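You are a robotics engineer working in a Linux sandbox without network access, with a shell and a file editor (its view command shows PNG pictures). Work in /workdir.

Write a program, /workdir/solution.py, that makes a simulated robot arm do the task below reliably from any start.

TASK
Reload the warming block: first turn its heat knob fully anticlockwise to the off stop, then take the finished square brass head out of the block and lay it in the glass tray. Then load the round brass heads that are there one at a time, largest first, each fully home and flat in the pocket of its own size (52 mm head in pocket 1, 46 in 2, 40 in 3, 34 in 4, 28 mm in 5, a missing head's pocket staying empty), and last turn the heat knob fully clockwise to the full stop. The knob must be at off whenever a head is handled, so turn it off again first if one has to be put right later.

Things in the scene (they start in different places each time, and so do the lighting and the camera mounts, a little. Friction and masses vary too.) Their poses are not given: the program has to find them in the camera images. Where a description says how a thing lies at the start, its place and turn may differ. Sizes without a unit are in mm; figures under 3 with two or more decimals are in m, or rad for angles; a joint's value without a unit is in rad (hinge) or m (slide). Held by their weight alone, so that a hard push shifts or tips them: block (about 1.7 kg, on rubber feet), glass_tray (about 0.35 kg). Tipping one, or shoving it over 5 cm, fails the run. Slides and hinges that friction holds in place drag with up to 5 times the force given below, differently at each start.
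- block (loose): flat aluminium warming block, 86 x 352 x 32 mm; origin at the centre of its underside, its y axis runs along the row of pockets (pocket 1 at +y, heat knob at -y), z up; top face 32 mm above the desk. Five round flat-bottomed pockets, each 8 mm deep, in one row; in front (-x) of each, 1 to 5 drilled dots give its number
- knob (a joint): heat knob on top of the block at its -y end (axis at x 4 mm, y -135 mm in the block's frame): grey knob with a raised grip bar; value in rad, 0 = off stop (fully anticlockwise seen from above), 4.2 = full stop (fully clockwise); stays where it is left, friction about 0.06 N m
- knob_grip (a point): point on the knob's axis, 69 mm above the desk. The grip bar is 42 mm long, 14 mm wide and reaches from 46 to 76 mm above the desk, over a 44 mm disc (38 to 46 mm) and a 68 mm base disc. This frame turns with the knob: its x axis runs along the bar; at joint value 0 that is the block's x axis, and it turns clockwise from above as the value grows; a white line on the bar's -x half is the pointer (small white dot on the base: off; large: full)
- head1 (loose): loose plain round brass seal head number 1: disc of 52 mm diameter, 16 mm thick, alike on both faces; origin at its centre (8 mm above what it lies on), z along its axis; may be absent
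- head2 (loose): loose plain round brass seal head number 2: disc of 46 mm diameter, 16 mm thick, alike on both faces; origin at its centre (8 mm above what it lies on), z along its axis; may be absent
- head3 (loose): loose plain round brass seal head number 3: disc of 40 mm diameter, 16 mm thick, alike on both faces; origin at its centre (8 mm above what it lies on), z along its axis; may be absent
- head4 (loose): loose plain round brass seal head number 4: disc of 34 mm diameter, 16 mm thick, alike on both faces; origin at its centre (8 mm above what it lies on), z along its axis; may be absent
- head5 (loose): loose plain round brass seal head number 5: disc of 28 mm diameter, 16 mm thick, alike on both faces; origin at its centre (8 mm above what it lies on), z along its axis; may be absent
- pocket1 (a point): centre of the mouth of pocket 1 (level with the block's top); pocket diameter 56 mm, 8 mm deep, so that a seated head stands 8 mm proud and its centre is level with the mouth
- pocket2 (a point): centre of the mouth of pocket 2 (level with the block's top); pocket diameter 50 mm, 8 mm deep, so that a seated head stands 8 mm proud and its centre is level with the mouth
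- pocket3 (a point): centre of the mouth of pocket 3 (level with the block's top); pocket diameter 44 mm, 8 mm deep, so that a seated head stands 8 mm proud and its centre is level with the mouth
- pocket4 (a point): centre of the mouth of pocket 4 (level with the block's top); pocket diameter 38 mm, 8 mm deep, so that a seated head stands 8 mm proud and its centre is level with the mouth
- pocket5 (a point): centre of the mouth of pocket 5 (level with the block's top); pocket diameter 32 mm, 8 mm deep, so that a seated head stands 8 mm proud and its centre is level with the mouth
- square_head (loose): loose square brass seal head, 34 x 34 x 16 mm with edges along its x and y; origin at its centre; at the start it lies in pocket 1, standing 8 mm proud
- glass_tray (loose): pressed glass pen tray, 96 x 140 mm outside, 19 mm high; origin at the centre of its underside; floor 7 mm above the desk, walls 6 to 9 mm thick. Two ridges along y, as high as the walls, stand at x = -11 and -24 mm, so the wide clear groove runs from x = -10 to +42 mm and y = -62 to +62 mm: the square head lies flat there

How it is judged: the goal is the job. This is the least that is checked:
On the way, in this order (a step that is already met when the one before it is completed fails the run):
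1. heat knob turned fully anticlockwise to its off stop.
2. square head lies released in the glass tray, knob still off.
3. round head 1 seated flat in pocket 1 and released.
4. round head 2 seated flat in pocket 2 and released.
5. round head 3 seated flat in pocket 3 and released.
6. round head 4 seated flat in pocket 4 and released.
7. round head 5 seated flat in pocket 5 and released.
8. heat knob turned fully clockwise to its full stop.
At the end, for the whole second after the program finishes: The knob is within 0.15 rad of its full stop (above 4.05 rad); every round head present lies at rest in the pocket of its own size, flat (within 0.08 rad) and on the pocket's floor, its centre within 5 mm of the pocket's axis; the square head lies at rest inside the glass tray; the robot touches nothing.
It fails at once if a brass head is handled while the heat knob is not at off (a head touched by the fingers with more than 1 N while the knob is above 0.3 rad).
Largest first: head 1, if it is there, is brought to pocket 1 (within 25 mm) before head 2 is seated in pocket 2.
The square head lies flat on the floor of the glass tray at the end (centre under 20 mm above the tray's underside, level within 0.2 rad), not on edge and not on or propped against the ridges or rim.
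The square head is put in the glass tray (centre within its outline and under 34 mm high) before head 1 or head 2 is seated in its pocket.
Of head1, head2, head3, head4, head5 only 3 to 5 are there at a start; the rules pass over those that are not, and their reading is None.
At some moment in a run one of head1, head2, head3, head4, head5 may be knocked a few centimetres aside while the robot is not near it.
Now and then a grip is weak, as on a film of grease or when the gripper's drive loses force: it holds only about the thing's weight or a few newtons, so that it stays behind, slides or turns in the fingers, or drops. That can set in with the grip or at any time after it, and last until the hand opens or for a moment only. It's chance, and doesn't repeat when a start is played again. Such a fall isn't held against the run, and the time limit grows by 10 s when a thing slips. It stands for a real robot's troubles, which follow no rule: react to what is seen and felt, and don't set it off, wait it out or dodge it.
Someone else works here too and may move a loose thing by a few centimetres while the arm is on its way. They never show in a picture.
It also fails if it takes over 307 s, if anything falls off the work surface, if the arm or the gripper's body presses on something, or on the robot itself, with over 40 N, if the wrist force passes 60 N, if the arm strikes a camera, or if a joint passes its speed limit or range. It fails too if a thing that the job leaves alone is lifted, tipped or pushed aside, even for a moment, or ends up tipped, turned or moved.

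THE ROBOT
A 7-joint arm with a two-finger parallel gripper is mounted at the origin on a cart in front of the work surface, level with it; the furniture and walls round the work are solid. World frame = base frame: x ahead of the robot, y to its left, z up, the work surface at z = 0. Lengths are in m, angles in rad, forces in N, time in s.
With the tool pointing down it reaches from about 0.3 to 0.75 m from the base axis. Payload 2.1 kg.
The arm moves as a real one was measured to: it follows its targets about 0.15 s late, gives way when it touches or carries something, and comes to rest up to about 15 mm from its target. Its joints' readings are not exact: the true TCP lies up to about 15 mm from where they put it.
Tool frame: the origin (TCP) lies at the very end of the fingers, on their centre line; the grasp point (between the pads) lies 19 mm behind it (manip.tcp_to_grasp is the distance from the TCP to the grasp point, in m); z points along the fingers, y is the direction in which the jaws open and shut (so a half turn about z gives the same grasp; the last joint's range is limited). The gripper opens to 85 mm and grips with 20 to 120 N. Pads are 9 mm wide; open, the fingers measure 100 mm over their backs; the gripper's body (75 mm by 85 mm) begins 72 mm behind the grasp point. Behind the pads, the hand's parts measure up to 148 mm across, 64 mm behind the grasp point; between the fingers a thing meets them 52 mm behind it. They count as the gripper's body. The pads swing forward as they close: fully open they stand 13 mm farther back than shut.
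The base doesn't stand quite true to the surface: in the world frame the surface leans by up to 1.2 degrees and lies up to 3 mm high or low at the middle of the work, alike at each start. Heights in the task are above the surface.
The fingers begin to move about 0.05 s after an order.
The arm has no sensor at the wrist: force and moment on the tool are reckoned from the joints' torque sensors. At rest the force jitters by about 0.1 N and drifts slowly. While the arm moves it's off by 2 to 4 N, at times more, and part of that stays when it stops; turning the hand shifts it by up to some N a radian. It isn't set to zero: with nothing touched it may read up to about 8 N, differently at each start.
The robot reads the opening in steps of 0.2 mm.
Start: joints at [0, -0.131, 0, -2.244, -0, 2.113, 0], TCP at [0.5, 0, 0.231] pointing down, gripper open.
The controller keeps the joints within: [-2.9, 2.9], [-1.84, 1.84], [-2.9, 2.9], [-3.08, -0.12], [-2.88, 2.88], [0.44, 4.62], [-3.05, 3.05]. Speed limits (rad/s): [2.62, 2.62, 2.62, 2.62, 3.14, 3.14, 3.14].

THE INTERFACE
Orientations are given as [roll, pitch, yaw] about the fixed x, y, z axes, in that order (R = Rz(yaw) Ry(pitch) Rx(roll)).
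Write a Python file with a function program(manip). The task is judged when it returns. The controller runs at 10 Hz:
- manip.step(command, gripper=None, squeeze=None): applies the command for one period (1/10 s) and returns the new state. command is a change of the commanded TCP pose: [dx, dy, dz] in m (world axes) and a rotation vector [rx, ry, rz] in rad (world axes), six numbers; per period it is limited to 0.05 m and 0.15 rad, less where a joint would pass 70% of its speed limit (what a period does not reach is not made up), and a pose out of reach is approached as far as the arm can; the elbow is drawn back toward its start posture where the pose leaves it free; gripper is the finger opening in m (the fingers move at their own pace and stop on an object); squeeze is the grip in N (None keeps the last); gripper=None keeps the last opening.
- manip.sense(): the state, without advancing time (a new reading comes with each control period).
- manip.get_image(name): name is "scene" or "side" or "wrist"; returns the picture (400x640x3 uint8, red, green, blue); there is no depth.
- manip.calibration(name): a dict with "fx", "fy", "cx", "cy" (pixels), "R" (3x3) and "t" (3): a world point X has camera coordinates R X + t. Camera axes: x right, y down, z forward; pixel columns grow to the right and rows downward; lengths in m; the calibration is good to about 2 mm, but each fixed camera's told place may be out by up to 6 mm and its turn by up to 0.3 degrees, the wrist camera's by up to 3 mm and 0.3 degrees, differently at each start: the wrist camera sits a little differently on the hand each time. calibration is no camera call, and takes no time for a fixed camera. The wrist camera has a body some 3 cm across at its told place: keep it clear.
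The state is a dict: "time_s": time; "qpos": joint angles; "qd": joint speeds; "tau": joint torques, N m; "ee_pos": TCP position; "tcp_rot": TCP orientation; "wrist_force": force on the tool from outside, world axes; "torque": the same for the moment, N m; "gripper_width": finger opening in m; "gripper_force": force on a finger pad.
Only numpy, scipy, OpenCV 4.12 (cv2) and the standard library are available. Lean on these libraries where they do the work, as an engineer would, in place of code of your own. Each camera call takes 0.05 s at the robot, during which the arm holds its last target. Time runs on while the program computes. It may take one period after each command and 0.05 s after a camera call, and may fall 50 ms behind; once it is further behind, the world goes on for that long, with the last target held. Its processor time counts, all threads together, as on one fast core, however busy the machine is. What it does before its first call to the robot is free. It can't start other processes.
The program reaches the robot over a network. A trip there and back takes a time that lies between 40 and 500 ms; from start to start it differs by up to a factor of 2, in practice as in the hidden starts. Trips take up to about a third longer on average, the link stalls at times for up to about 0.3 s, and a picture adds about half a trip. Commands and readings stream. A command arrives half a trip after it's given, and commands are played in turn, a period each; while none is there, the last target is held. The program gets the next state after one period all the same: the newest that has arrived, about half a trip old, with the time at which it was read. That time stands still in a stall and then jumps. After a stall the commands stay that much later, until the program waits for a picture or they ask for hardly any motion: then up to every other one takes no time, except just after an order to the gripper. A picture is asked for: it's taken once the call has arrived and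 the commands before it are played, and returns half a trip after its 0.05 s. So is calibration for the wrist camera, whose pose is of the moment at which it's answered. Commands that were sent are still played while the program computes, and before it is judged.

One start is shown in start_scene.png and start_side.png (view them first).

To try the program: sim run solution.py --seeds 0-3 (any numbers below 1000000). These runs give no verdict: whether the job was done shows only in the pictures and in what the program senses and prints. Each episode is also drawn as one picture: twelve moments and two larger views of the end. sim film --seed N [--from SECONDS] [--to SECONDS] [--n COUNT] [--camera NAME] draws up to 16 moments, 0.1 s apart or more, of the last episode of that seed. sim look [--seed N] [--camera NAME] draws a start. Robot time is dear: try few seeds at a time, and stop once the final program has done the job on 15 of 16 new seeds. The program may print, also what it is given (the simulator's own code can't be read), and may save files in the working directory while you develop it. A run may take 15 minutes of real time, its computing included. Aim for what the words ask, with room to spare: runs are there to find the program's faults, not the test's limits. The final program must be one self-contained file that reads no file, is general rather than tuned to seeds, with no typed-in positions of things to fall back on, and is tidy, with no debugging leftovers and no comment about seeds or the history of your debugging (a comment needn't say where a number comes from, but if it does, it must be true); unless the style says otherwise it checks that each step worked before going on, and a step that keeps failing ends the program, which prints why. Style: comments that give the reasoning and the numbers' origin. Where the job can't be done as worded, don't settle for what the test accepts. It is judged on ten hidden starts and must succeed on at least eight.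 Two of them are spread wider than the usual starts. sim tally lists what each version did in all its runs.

```bash
cd /workdir; ls -la; sim --help; nproc; python3 -V
```

View /workdir/start_scene.png

View /workdir/start_side.png

```text
total 672
drwxr-xr-x  3 agent agent   4096 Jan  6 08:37 .
drwxr-xr-x 23 root  root    4096 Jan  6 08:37 ..
drwxr-xr-x  2 agent agent   4096 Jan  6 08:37 pics
-rw-r--r--  1 agent agent 316251 Jan  1  1970 start_scene.png
-rw-r--r--  1 agent agent 353516 Jan  1  1970 start_side.png
usage: sim [-h] {run,look,film,tally} ...

positional arguments:
  {run,look,film,tally}

options:
  -h, --help            show this help message and exit
4
Python 3.13.15
```

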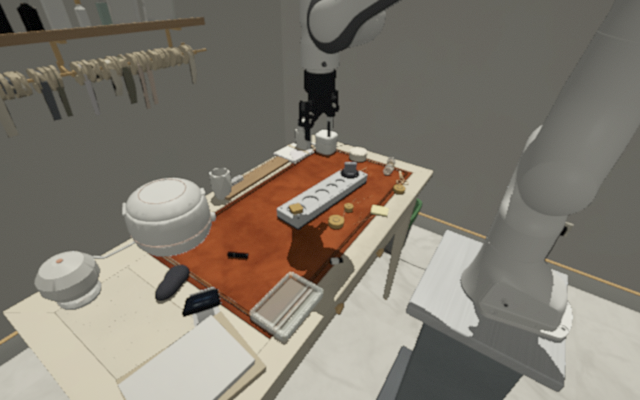

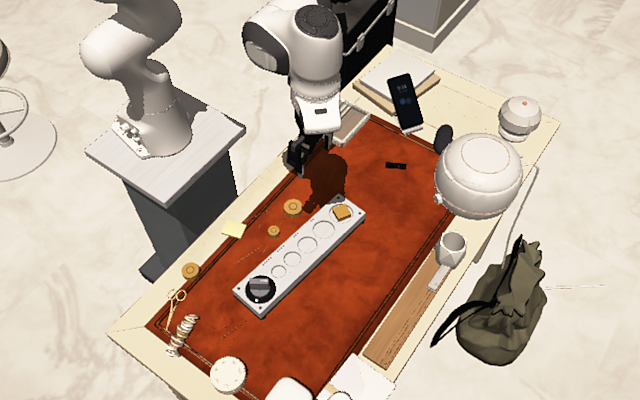

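```bash
cd /workdir; for c in run look film tally; do sim $c --help; done; ls pics; for s in 1 2 3 ; do sim look --seed $s; done; sim look --seed 1 --camera wrist; ls pics
```

```text
usage: sim run [-h] [--seeds SEEDS] [--film] program

positional arguments:
  program

options:
  -h, --help     show this help message and exit
  --seeds SEEDS
  --film
usage: sim look [-h] [--seed SEED] [--camera CAMERA]

options:
  -h, --help       show this help message and exit
  --seed SEED
  --camera CAMERA
usage: sim film [-h] [--seed SEED] [--from START] [--to STOP] [--n N]
                [--camera CAMERA]

options:
  -h, --help       show this help message and exit
  --seed SEED
  --from START
  --to STOP
  --n N
  --camera CAMERA
usage: sim tally [-h] [program]

positional arguments:
  program

options:
  -h, --help  show this help message and exit
picture: /workdir/pics/look_1.png
picture: /workdir/pics/look_2.png
picture: /workdir/pics/look_3.png
picture: /workdir/pics/look_4.png
look_1.png
look_2.png
look_3.png
look_4.png
```

View /workdir/pics/look_1.png

View /workdir/pics/look_2.png

View /workdir/pics/look_3.png

View /workdir/pics/look_4.png

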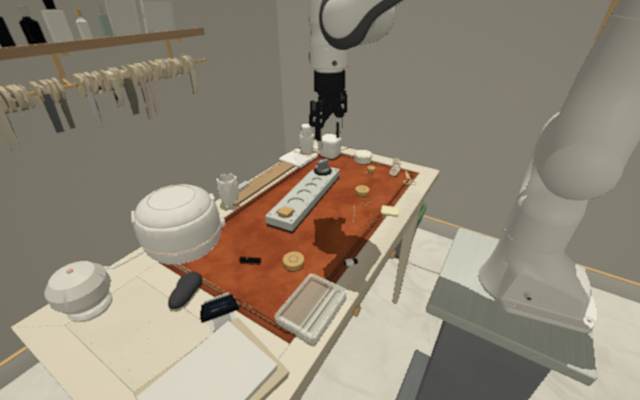

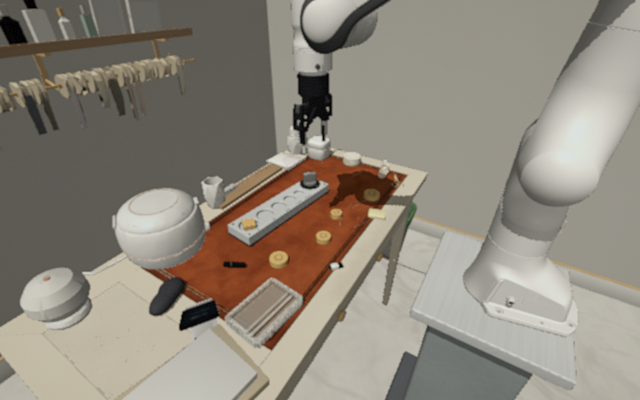

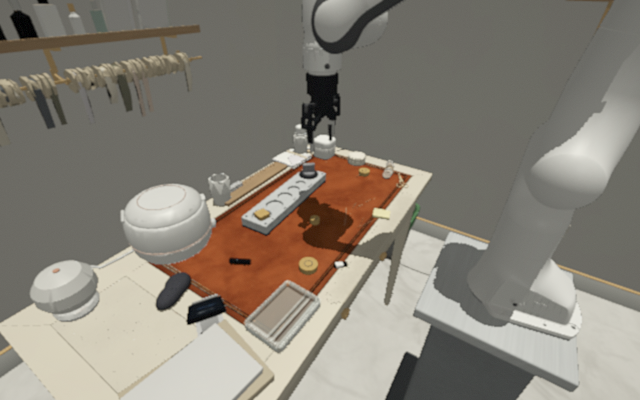

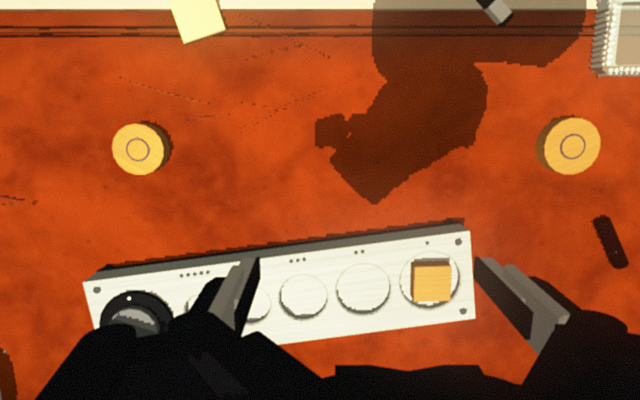

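```bash
mkdir -p /workdir/d; cd /workdir; cat > ex1.py <<'E'
import numpy as np, cv2, pickle, time, os
from scipy.spatial.transform import Rotation as Rot
np.set_printoptions(precision=4,suppress=True)
def program(m):
    s=m.sense(); print(s, m.tcp_to_grasp, dir(m))
    log=[];shots=[]
    for n in ['scene','side','wrist']:
        c=m.calibration(n); R=np.array(c['R']);t=np.array(c['t']); print(n,c,-R.T@t)
        shots.append((n,m.get_image(n),c,m.sense()))
    P=np.array(s['ee_pos']); R0=Rot.from_euler('xyz',s['tcp_rot'])
    cur=[P.copy(),R0]
    def go(p,yaw=0,g=None):
        R=Rot.from_euler('z',yaw)*R0
        d=np.array(p)-cur[0]; r=(R*cur[1].inv()).as_rotvec()
        n=int(max(np.linalg.norm(d)/0.02,np.linalg.norm(r)/0.08,3))+1
        u=np.linspace(0,1,n+1);u=3*u*u-2*u**3
        for k in np.diff(u):
            s=m.step(list(d*k)+list(r*k),gripper=g); log.append(s)
        cur[0]=np.array(p);cur[1]=R
        for i in range(10): s=m.step([0]*6); log.append(s)
        t0=m.sense()['time_s']
        im=m.get_image('wrist');t1=m.sense()['time_s'];c=m.calibration('wrist');s=m.sense()
        print(p,np.array(s['ee_pos'])-p,np.array(s['tcp_rot']),np.array(s['wrist_force']),t0,t1,s['time_s'])
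        shots.append(('wrist',im,c,s))
    go([.5,0,.35]); go([.5,.2,.35]); go([.5,-.2,.35]); 
    for n in ['scene','side']: shots.append((n,m.get_image(n),m.calibration(n),m.sense()))
    go([.6,0,.25]); go([.6,0,.15]);go([.6,0,.15],g=0.04);go([.6,0,.15],g=0.0);go([.5,0,.15],yaw=1.2,g=0.085);go([.5,0,.15],yaw=-1.2);go([.4,.25,.2])
    pickle.dump((shots,log),open('d/ex1_%d.pkl'%len(os.listdir('d')),'wb'))
E
sim run ex1.py --seeds 1; ls d
```

```text
seed 1: ran (27.4 s)
  peaks (forces smoothed over 0.04 s; joint_speed as a share of its limit): {'wrist_N': 1.93, 'joint_speed': 0.37}
  printed:
    {'time_s': 0.0, 'qpos': array([ 0.    , -0.127 ,  0.    , -2.2432,  0.    ,  2.1127, -0.    ]), 'qd': array([-0.001 ,  0.0001,  0.0014,  0.001 ,  0.0008,  0.0007,  0.0003]), 'tau': array([  2.1863, -28.2393,   2.1254,  24.0785,   0.7614,   2.6379,
            -0.2936]), 'ee_pos': array([0.4999, 0.    , 0.2295]), 'tcp_rot': array([-3.1416,  0.0035,  0.    ]), 'wrist_force': array([-0.0286, -3.2853, -1.0409]), 'torque': array([-0.0639,  0.0753, -0.2581]), 'gripper_force': 0.0, 'gripper_width': 0.085405} 0.0187 ['Unreachable', '__class__', '__delattr__', '__dict__', '__dir__', '__doc__', '__eq__', '__format__', '__ge__', '__getattribute__', '__getstate__', '__gt__', '__hash__', '__init__', '__init_subclass__', '__le__', '__lt__', '__module__', '__ne__', '__new__', '__reduce__', '__reduce_ex__', '__repr__', '__setattr__', '__sizeof__', '__str__', '__subclasshook__', '__weakref__', 'calibration', 'get_image', 'sense', 'step', 'tcp_to_grasp']
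    scene {'fx': 315.5255608132287, 'fy': 315.5255608132287, 'cx': 316.1141267142703, 'cy': 199.78166655634618, 'R': array([[-0.8433, -0.5374, -0.0056],
           [-0.2877,  0.4602, -0.8399],
           [ 0.454 , -0.7067, -0.5427]]), 't': array([0.4544, 0.187 , 0.7228])} [0.1089 0.6689 0.5518]
    side {'fx': 575.1764086996352, 'fy': 575.1764086996352, 'cx': 313.87439554578174, 'cy': 209.1684767077497, 'R': array([[ 0.8022,  0.597 , -0.0072],
           [ 0.4986, -0.6765, -0.542 ],
           [-0.3284,  0.4312, -0.8403]]), 't': array([-0.3876, -0.2176,  1.5473])} [ 0.9277 -0.583   1.1795]
    wrist {'fx': 422.2203317707644, 'fy': 422.2203317707644, 'cx': 320.3095159150699, 'cy': 197.08416719340028, 'R': array([[-0.0003,  1.    ,  0.001 ],
           [ 0.9734,  0.0001,  0.2291],
           [ 0.2291,  0.001 , -0.9734]]), 't': array([ 0.0214, -0.5153,  0.292 ])} [ 0.4347 -0.0217  0.4023]
    [0.5, 0, 0.35] [ 0.0033 -0.     -0.0019] [-3.1416 -0.0168 -0.    ] [-0.1807 -2.6681 -0.9082] 2.1917 2.3417 2.4167
    [0.5, 0.2, 0.35] [ 0.0034  0.     -0.0017] [-3.1369 -0.02    0.0205] [-0.5711 -2.3891 -1.7376] 4.5167 4.675 4.7333
    [0.5, -0.2, 0.35] [-0.0016 -0.0005 -0.001 ] [ 3.1327 -0.0013 -0.0158] [ 0.5051 -3.0134  0.2263] 7.85 8.0167 8.0917
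    [0.6, 0, 0.25] [-0.0041 -0.0008 -0.0011] [3.1409 0.0107 0.0206] [ 1.7929 -2.6246 -1.0055] 10.6917 10.8667 10.925
    [0.6, 0, 0.15] [-0.0006 -0.0006 -0.0027] [-3.1391  0.0184  0.0202] [-0.125  -2.7058  0.0758] 12.525 12.6833 12.75
    [0.6, 0, 0.15] [-0.0006 -0.0009 -0.0027] [-3.1409  0.0185  0.0202] [ 0.219  -2.2071 -0.4716] 14.1583 14.325 14.3833
    [0.6, 0, 0.15] [-0.0006 -0.0011 -0.0028] [3.1413 0.0185 0.0202] [-0.1431 -2.3111 -0.8113] 15.7833 15.95 16.0167
    [0.5, 0, 0.15] [-0.0008 -0.0009 -0.0022] [-3.116   0.017   1.1852] [ 2.3071  2.2694 -0.9477] 18.6083 18.8083 18.8917
    [0.5, 0, 0.15] [-0.0001 -0.0023 -0.0022] [ 3.1141  0.0049 -1.1778] [-5.0005 -1.8541  0.1922] 22.9917 23.1667 23.225
    [0.4, 0.25, 0.2] [ 0.0041  0.0013 -0.0026] [-3.1386 -0.019  -0.0136] [ 1.1226 -2.9689 -1.3412] 25.8333 26.0083 26.0667
seed 1 drawn, picture: /workdir/pics/film_1_1.png
1 run
ex1_0.pkl
```

```bash
cd /workdir; cat > mont.py <<'E'
import cv2,numpy as np
def mont(ims,fn,cols=3,s=1):
    ims=[cv2.resize(i,None,fx=s,fy=s) if s!=1 else i for i in ims]
    while len(ims)%cols: ims.append(ims[0]*0)
    cv2.imwrite(fn,np.vstack([np.hstack(ims[i:i+cols]) for i in range(0,len(ims),cols)])[...,::-1])
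E
python3 -c "
import pickle;from mont import *
from scipy.spatial.transform import Rotation as Rot
np.set_printoptions(precision=4,suppress=True)
sh,log=pickle.load(open('d/ex1_0.pkl','rb'))
mont([s[1] for s in sh if s[0]=='wrist'][1:]+[s[1] for s in sh if s[0]!='wrist'][2:],'m.png')
for n,im,c,s in sh:
  if n=='wrist':
    R=Rot.from_euler('xyz',s['tcp_rot']).as_matrix(); C=-c['R'].T@c['t']
    print(R.T@(C-s['ee_pos']),Rot.from_matrix(R.T@c['R'].T).as_rotvec(),s['gripper_width'])
for s in log[:50]: print(s['time_s'],s['ee_pos'],s['wrist_force'])
"
```

View /workdir/m.png

```text
[-0.0658  0.0217 -0.1726] [-0.1835  0.1851 -1.5631] 0.085405
[-0.0658  0.0217 -0.1726] [-0.1835  0.1851 -1.5631] 0.085405
[-0.0658  0.0217 -0.1726] [-0.1835  0.1851 -1.5631] 0.085405
[-0.0658  0.0217 -0.1726] [-0.1835  0.1851 -1.5631] 0.085405
[-0.0658  0.0217 -0.1726] [-0.1835  0.1851 -1.5631] 0.085405
[-0.0658  0.0217 -0.1726] [-0.1835  0.1851 -1.5631] 0.085405
[-0.0658  0.0217 -0.1726] [-0.1835  0.1851 -1.5631] 0.03999
[-0.0658  0.0217 -0.1726] [-0.1835  0.1851 -1.5631] 0.0
[-0.0658  0.0217 -0.1726] [-0.1835  0.1851 -1.5631] 0.08494
[-0.0658  0.0217 -0.1726] [-0.1835  0.1851 -1.5631] 0.08494
[-0.0658  0.0217 -0.1726] [-0.1835  0.1851 -1.5631] 0.08494
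0.575 [ 0.4999 -0.      0.2295] [-0.0779 -3.306  -0.8549]
0.6833 [ 0.4999 -0.      0.2295] [ 0.0067 -2.9829 -1.2415]
0.775 [ 0.5013 -0.      0.2312] [-0.4187 -2.1053 -3.3889]
0.8833 [ 0.5061 -0.      0.2425] [ 0.2992 -1.9345 -3.5455]
0.9917 [ 0.5085 -0.      0.266 ] [ 1.014  -1.7708 -2.7953]
1.0833 [0.5087 0.     0.2925] [ 0.8473 -3.0316 -0.4295]
1.1833 [ 0.5072 -0.      0.3208] [-0.2089 -2.2251  0.1437]
1.2833 [0.5052 0.     0.342 ] [ 0.0523 -2.4133  1.4206]
1.3833 [ 0.5042 -0.      0.3518] [ 0.8966 -2.3998  1.1756]
1.4667 [0.5034 0.     0.3523] [ 0.1018 -2.8134 -0.8561]
1.5833 [ 0.5032 -0.      0.35  ] [ 0.8034 -2.3283 -1.2427]
1.6833 [ 0.5033 -0.      0.3484] [ 0.4509 -2.8558 -1.4575]
1.7833 [ 0.5033 -0.      0.3481] [ 0.1568 -2.8935 -0.8358]
1.8833 [ 0.5033 -0.      0.3481] [-0.332  -2.8903 -0.584 ]
1.9917 [ 0.5033 -0.      0.3481] [-0.0084 -2.8812 -0.5399]
2.0833 [0.5033 0.     0.3481] [ 0.0522 -2.8958 -0.7725]
2.1917 [ 0.5033 -0.      0.3481] [-0.305  -3.0985 -0.7508]
2.5167 [0.5033 0.     0.3481] [-0.392  -2.7582 -1.0527]
2.625 [0.5033 0.0001 0.3481] [-0.4302 -2.6491 -1.1548]
2.725 [0.5033 0.0021 0.348 ] [-0.6096 -3.9221 -2.0097]
2.8167 [0.5032 0.0104 0.348 ] [ 0.3684 -4.7329 -1.4747]
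2.9167 [0.5026 0.0289 0.3481] [ 0.1865 -4.832  -2.2275]
3.0083 [0.5016 0.0519 0.3484] [-0.3394 -2.3709  0.2771]
3.1083 [0.5005 0.0793 0.3487] [ 1.0342 -3.0545 -1.641 ]
3.2167 [0.4996 0.1089 0.3489] [ 0.341  -1.59   -0.8863]
3.3167 [0.4992 0.1349 0.3488] [ 0.0339 -2.0132 -0.2241]
3.4167 [0.4993 0.1589 0.3486] [ 0.7153 -0.968  -1.2823]
3.5167 [0.4998 0.1793 0.3482] [ 0.7164 -0.4881 -0.8517]
3.6167 [0.5008 0.1937 0.3478] [ 0.608  -2.1338 -1.7174]
3.7 [0.5021 0.1998 0.3475] [ 0.2532 -1.5635 -2.619 ]
3.825 [0.5035 0.2008 0.3473] [ 0.1765 -1.1054 -2.9482]
3.9083 [0.5038 0.1997 0.3476] [-0.1721 -2.2721 -0.1512]
4.0167 [0.504  0.1991 0.348 ] [-0.2552 -2.2549 -0.6415]
4.1167 [0.5038 0.1993 0.3481] [ 0.2372 -1.9243 -1.3795]
4.2167 [0.5036 0.1997 0.3481] [-0.1902 -2.5425 -1.6998]
4.325 [0.5035 0.1998 0.3481] [-0.3504 -2.0888 -1.4436]
4.4167 [0.5035 0.1998 0.3482] [-0.4297 -2.2476 -1.61  ]
4.5167 [0.5035 0.1998 0.3482] [-0.3482 -2.5398 -1.8904]
4.85 [0.5034 0.2001 0.3483] [-0.2032 -2.249  -1.2271]
4.9417 [0.5034 0.2    0.3483] [ 0.1968 -2.1908 -1.1413]
5.0583 [0.5037 0.1979 0.3482] [-0.4409 -1.451  -1.1238]
5.1583 [0.505  0.1922 0.348 ] [-0.4878 -1.4559 -0.0258]
5.25 [0.5068 0.1834 0.3477] [-0.2922 -1.1432 -1.2517]
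5.35 [0.5091 0.1699 0.3482] [ 0.605  -3.1392 -0.9648]
5.45 [0.5105 0.1526 0.3487] [ 0.0682 -2.1616 -1.0608]
5.55 [0.511  0.1307 0.349 ] [ 0.2661 -1.5603 -1.3061]
5.6417 [0.5109 0.1075 0.3494] [ 0.4022 -1.8774 -1.7303]
5.7583 [0.51   0.0757 0.3498] [ 0.6433 -2.4445 -1.0729]
5.8583 [0.5089 0.0474 0.35  ] [ 0.1659 -2.6679 -1.1136]
5.95 [0.508  0.021  0.3501] [-0.8249 -1.6757 -1.7615]
```

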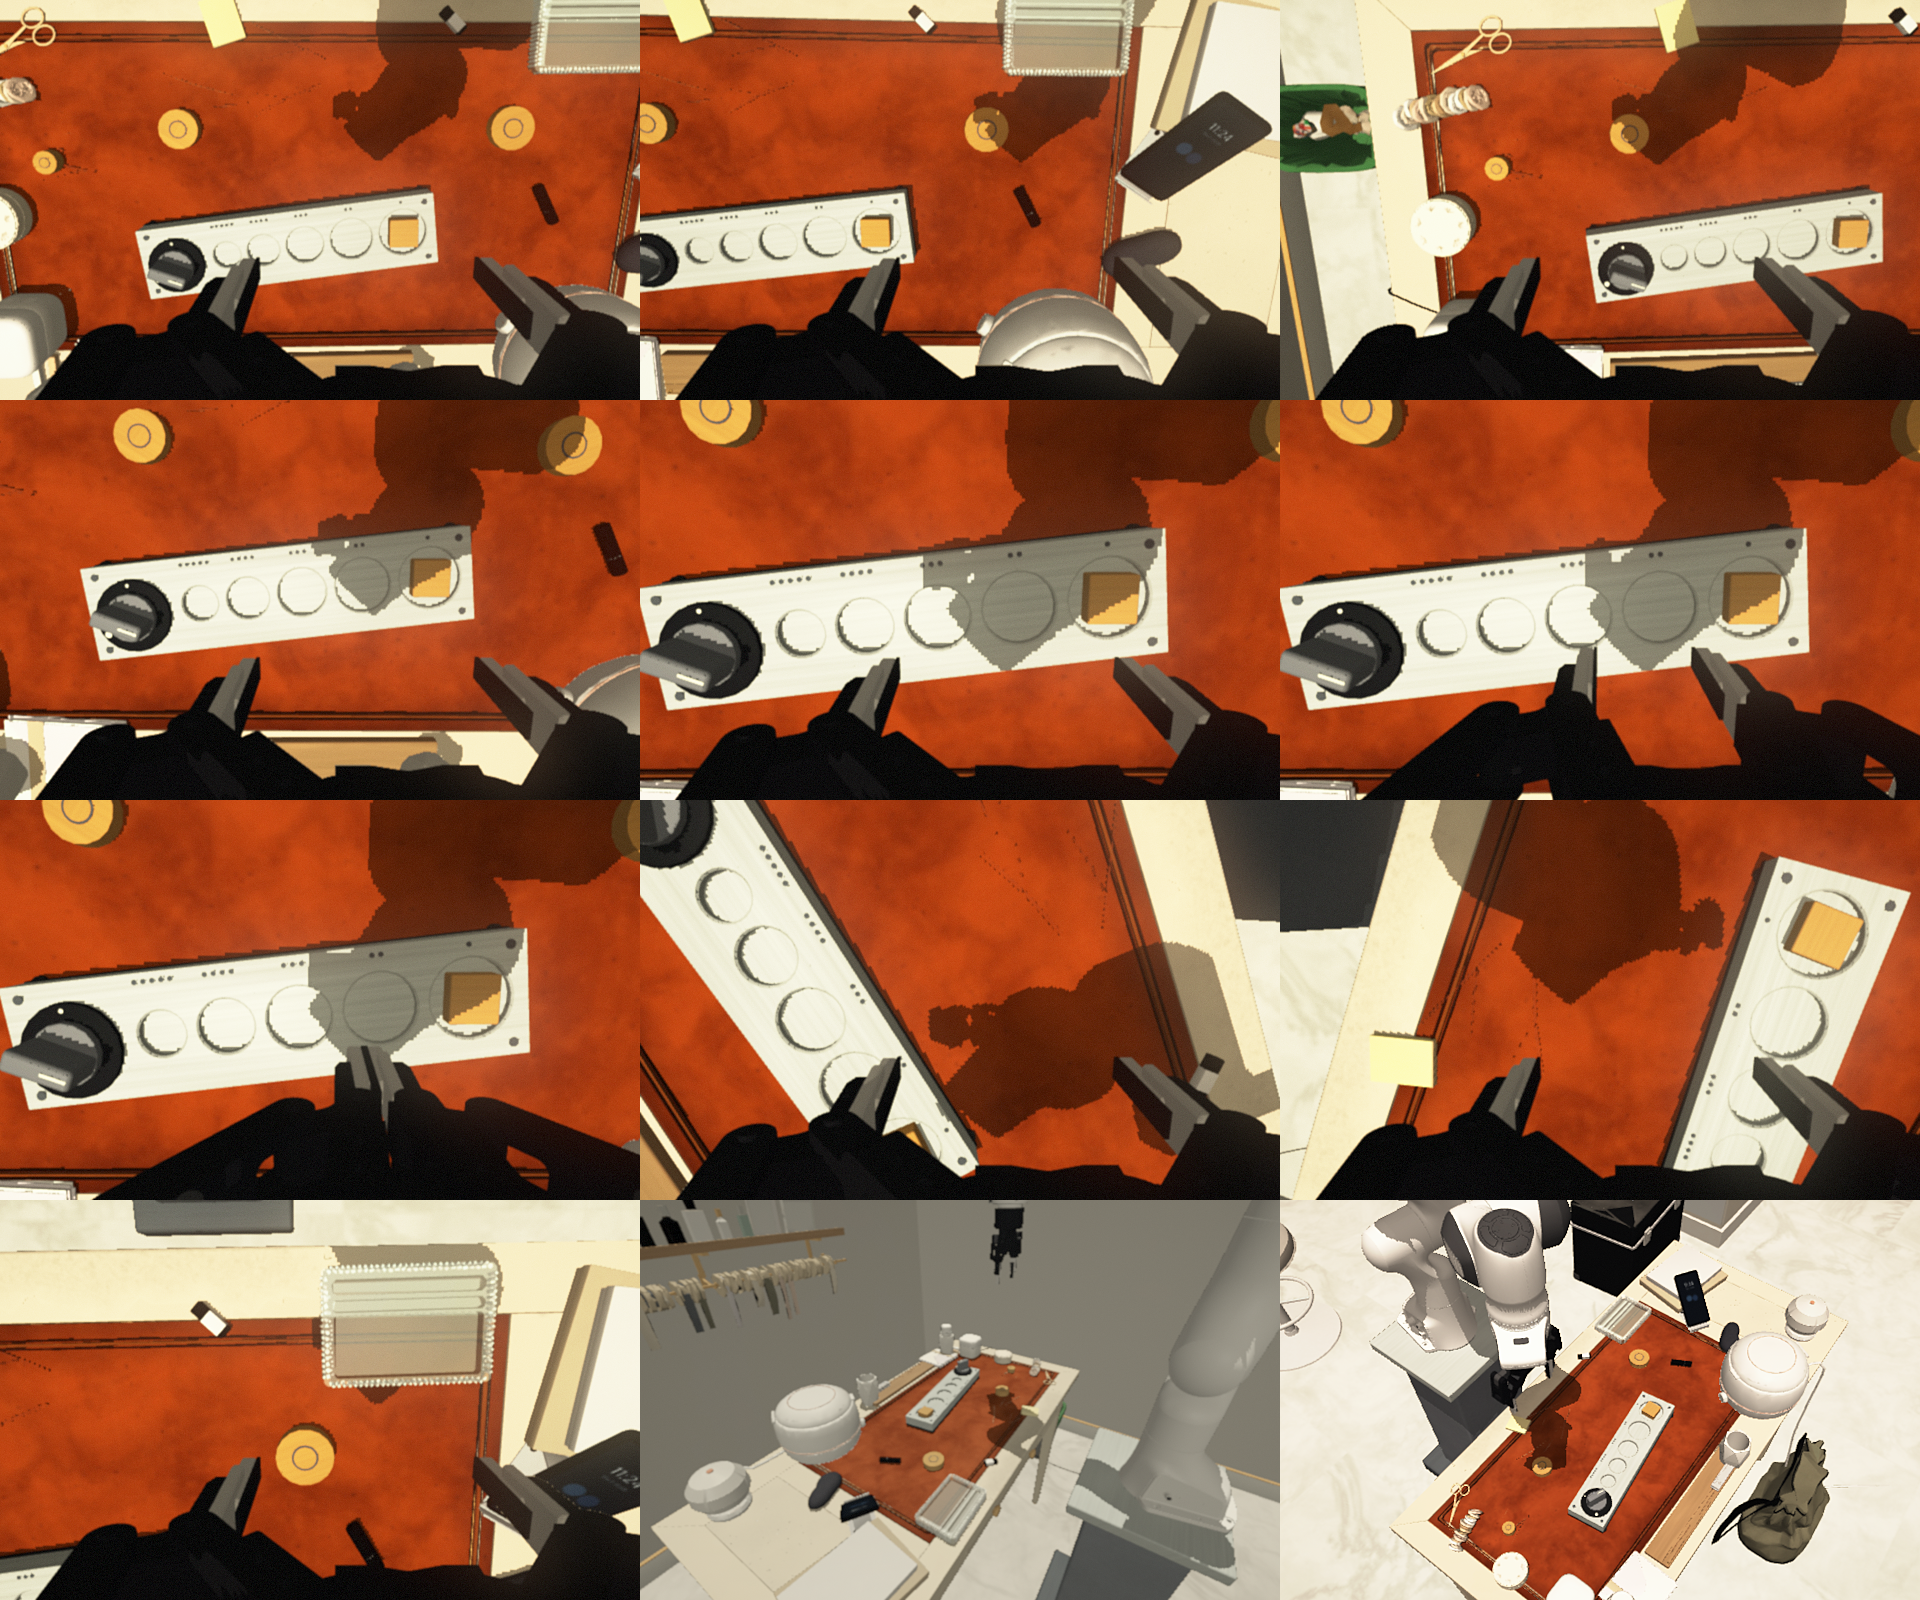

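```bash
cd /workdir; for s in $(seq 4 15); do sim look --seed $s --camera side; done >/dev/null; for s in $(seq 4 15); do sim look --seed $s --camera wrist; done >/dev/null; python3 -c "
from mont import *
mont([cv2.imread(f'pics/look_{i}.png')[...,::-1] for i in range(5,17)],'m.png')
mont([cv2.imread(f'pics/look_{i}.png')[...,::-1] for i in range(17,29)],'m2.png')"
```

View /workdir/m.png

View /workdir/m2.png

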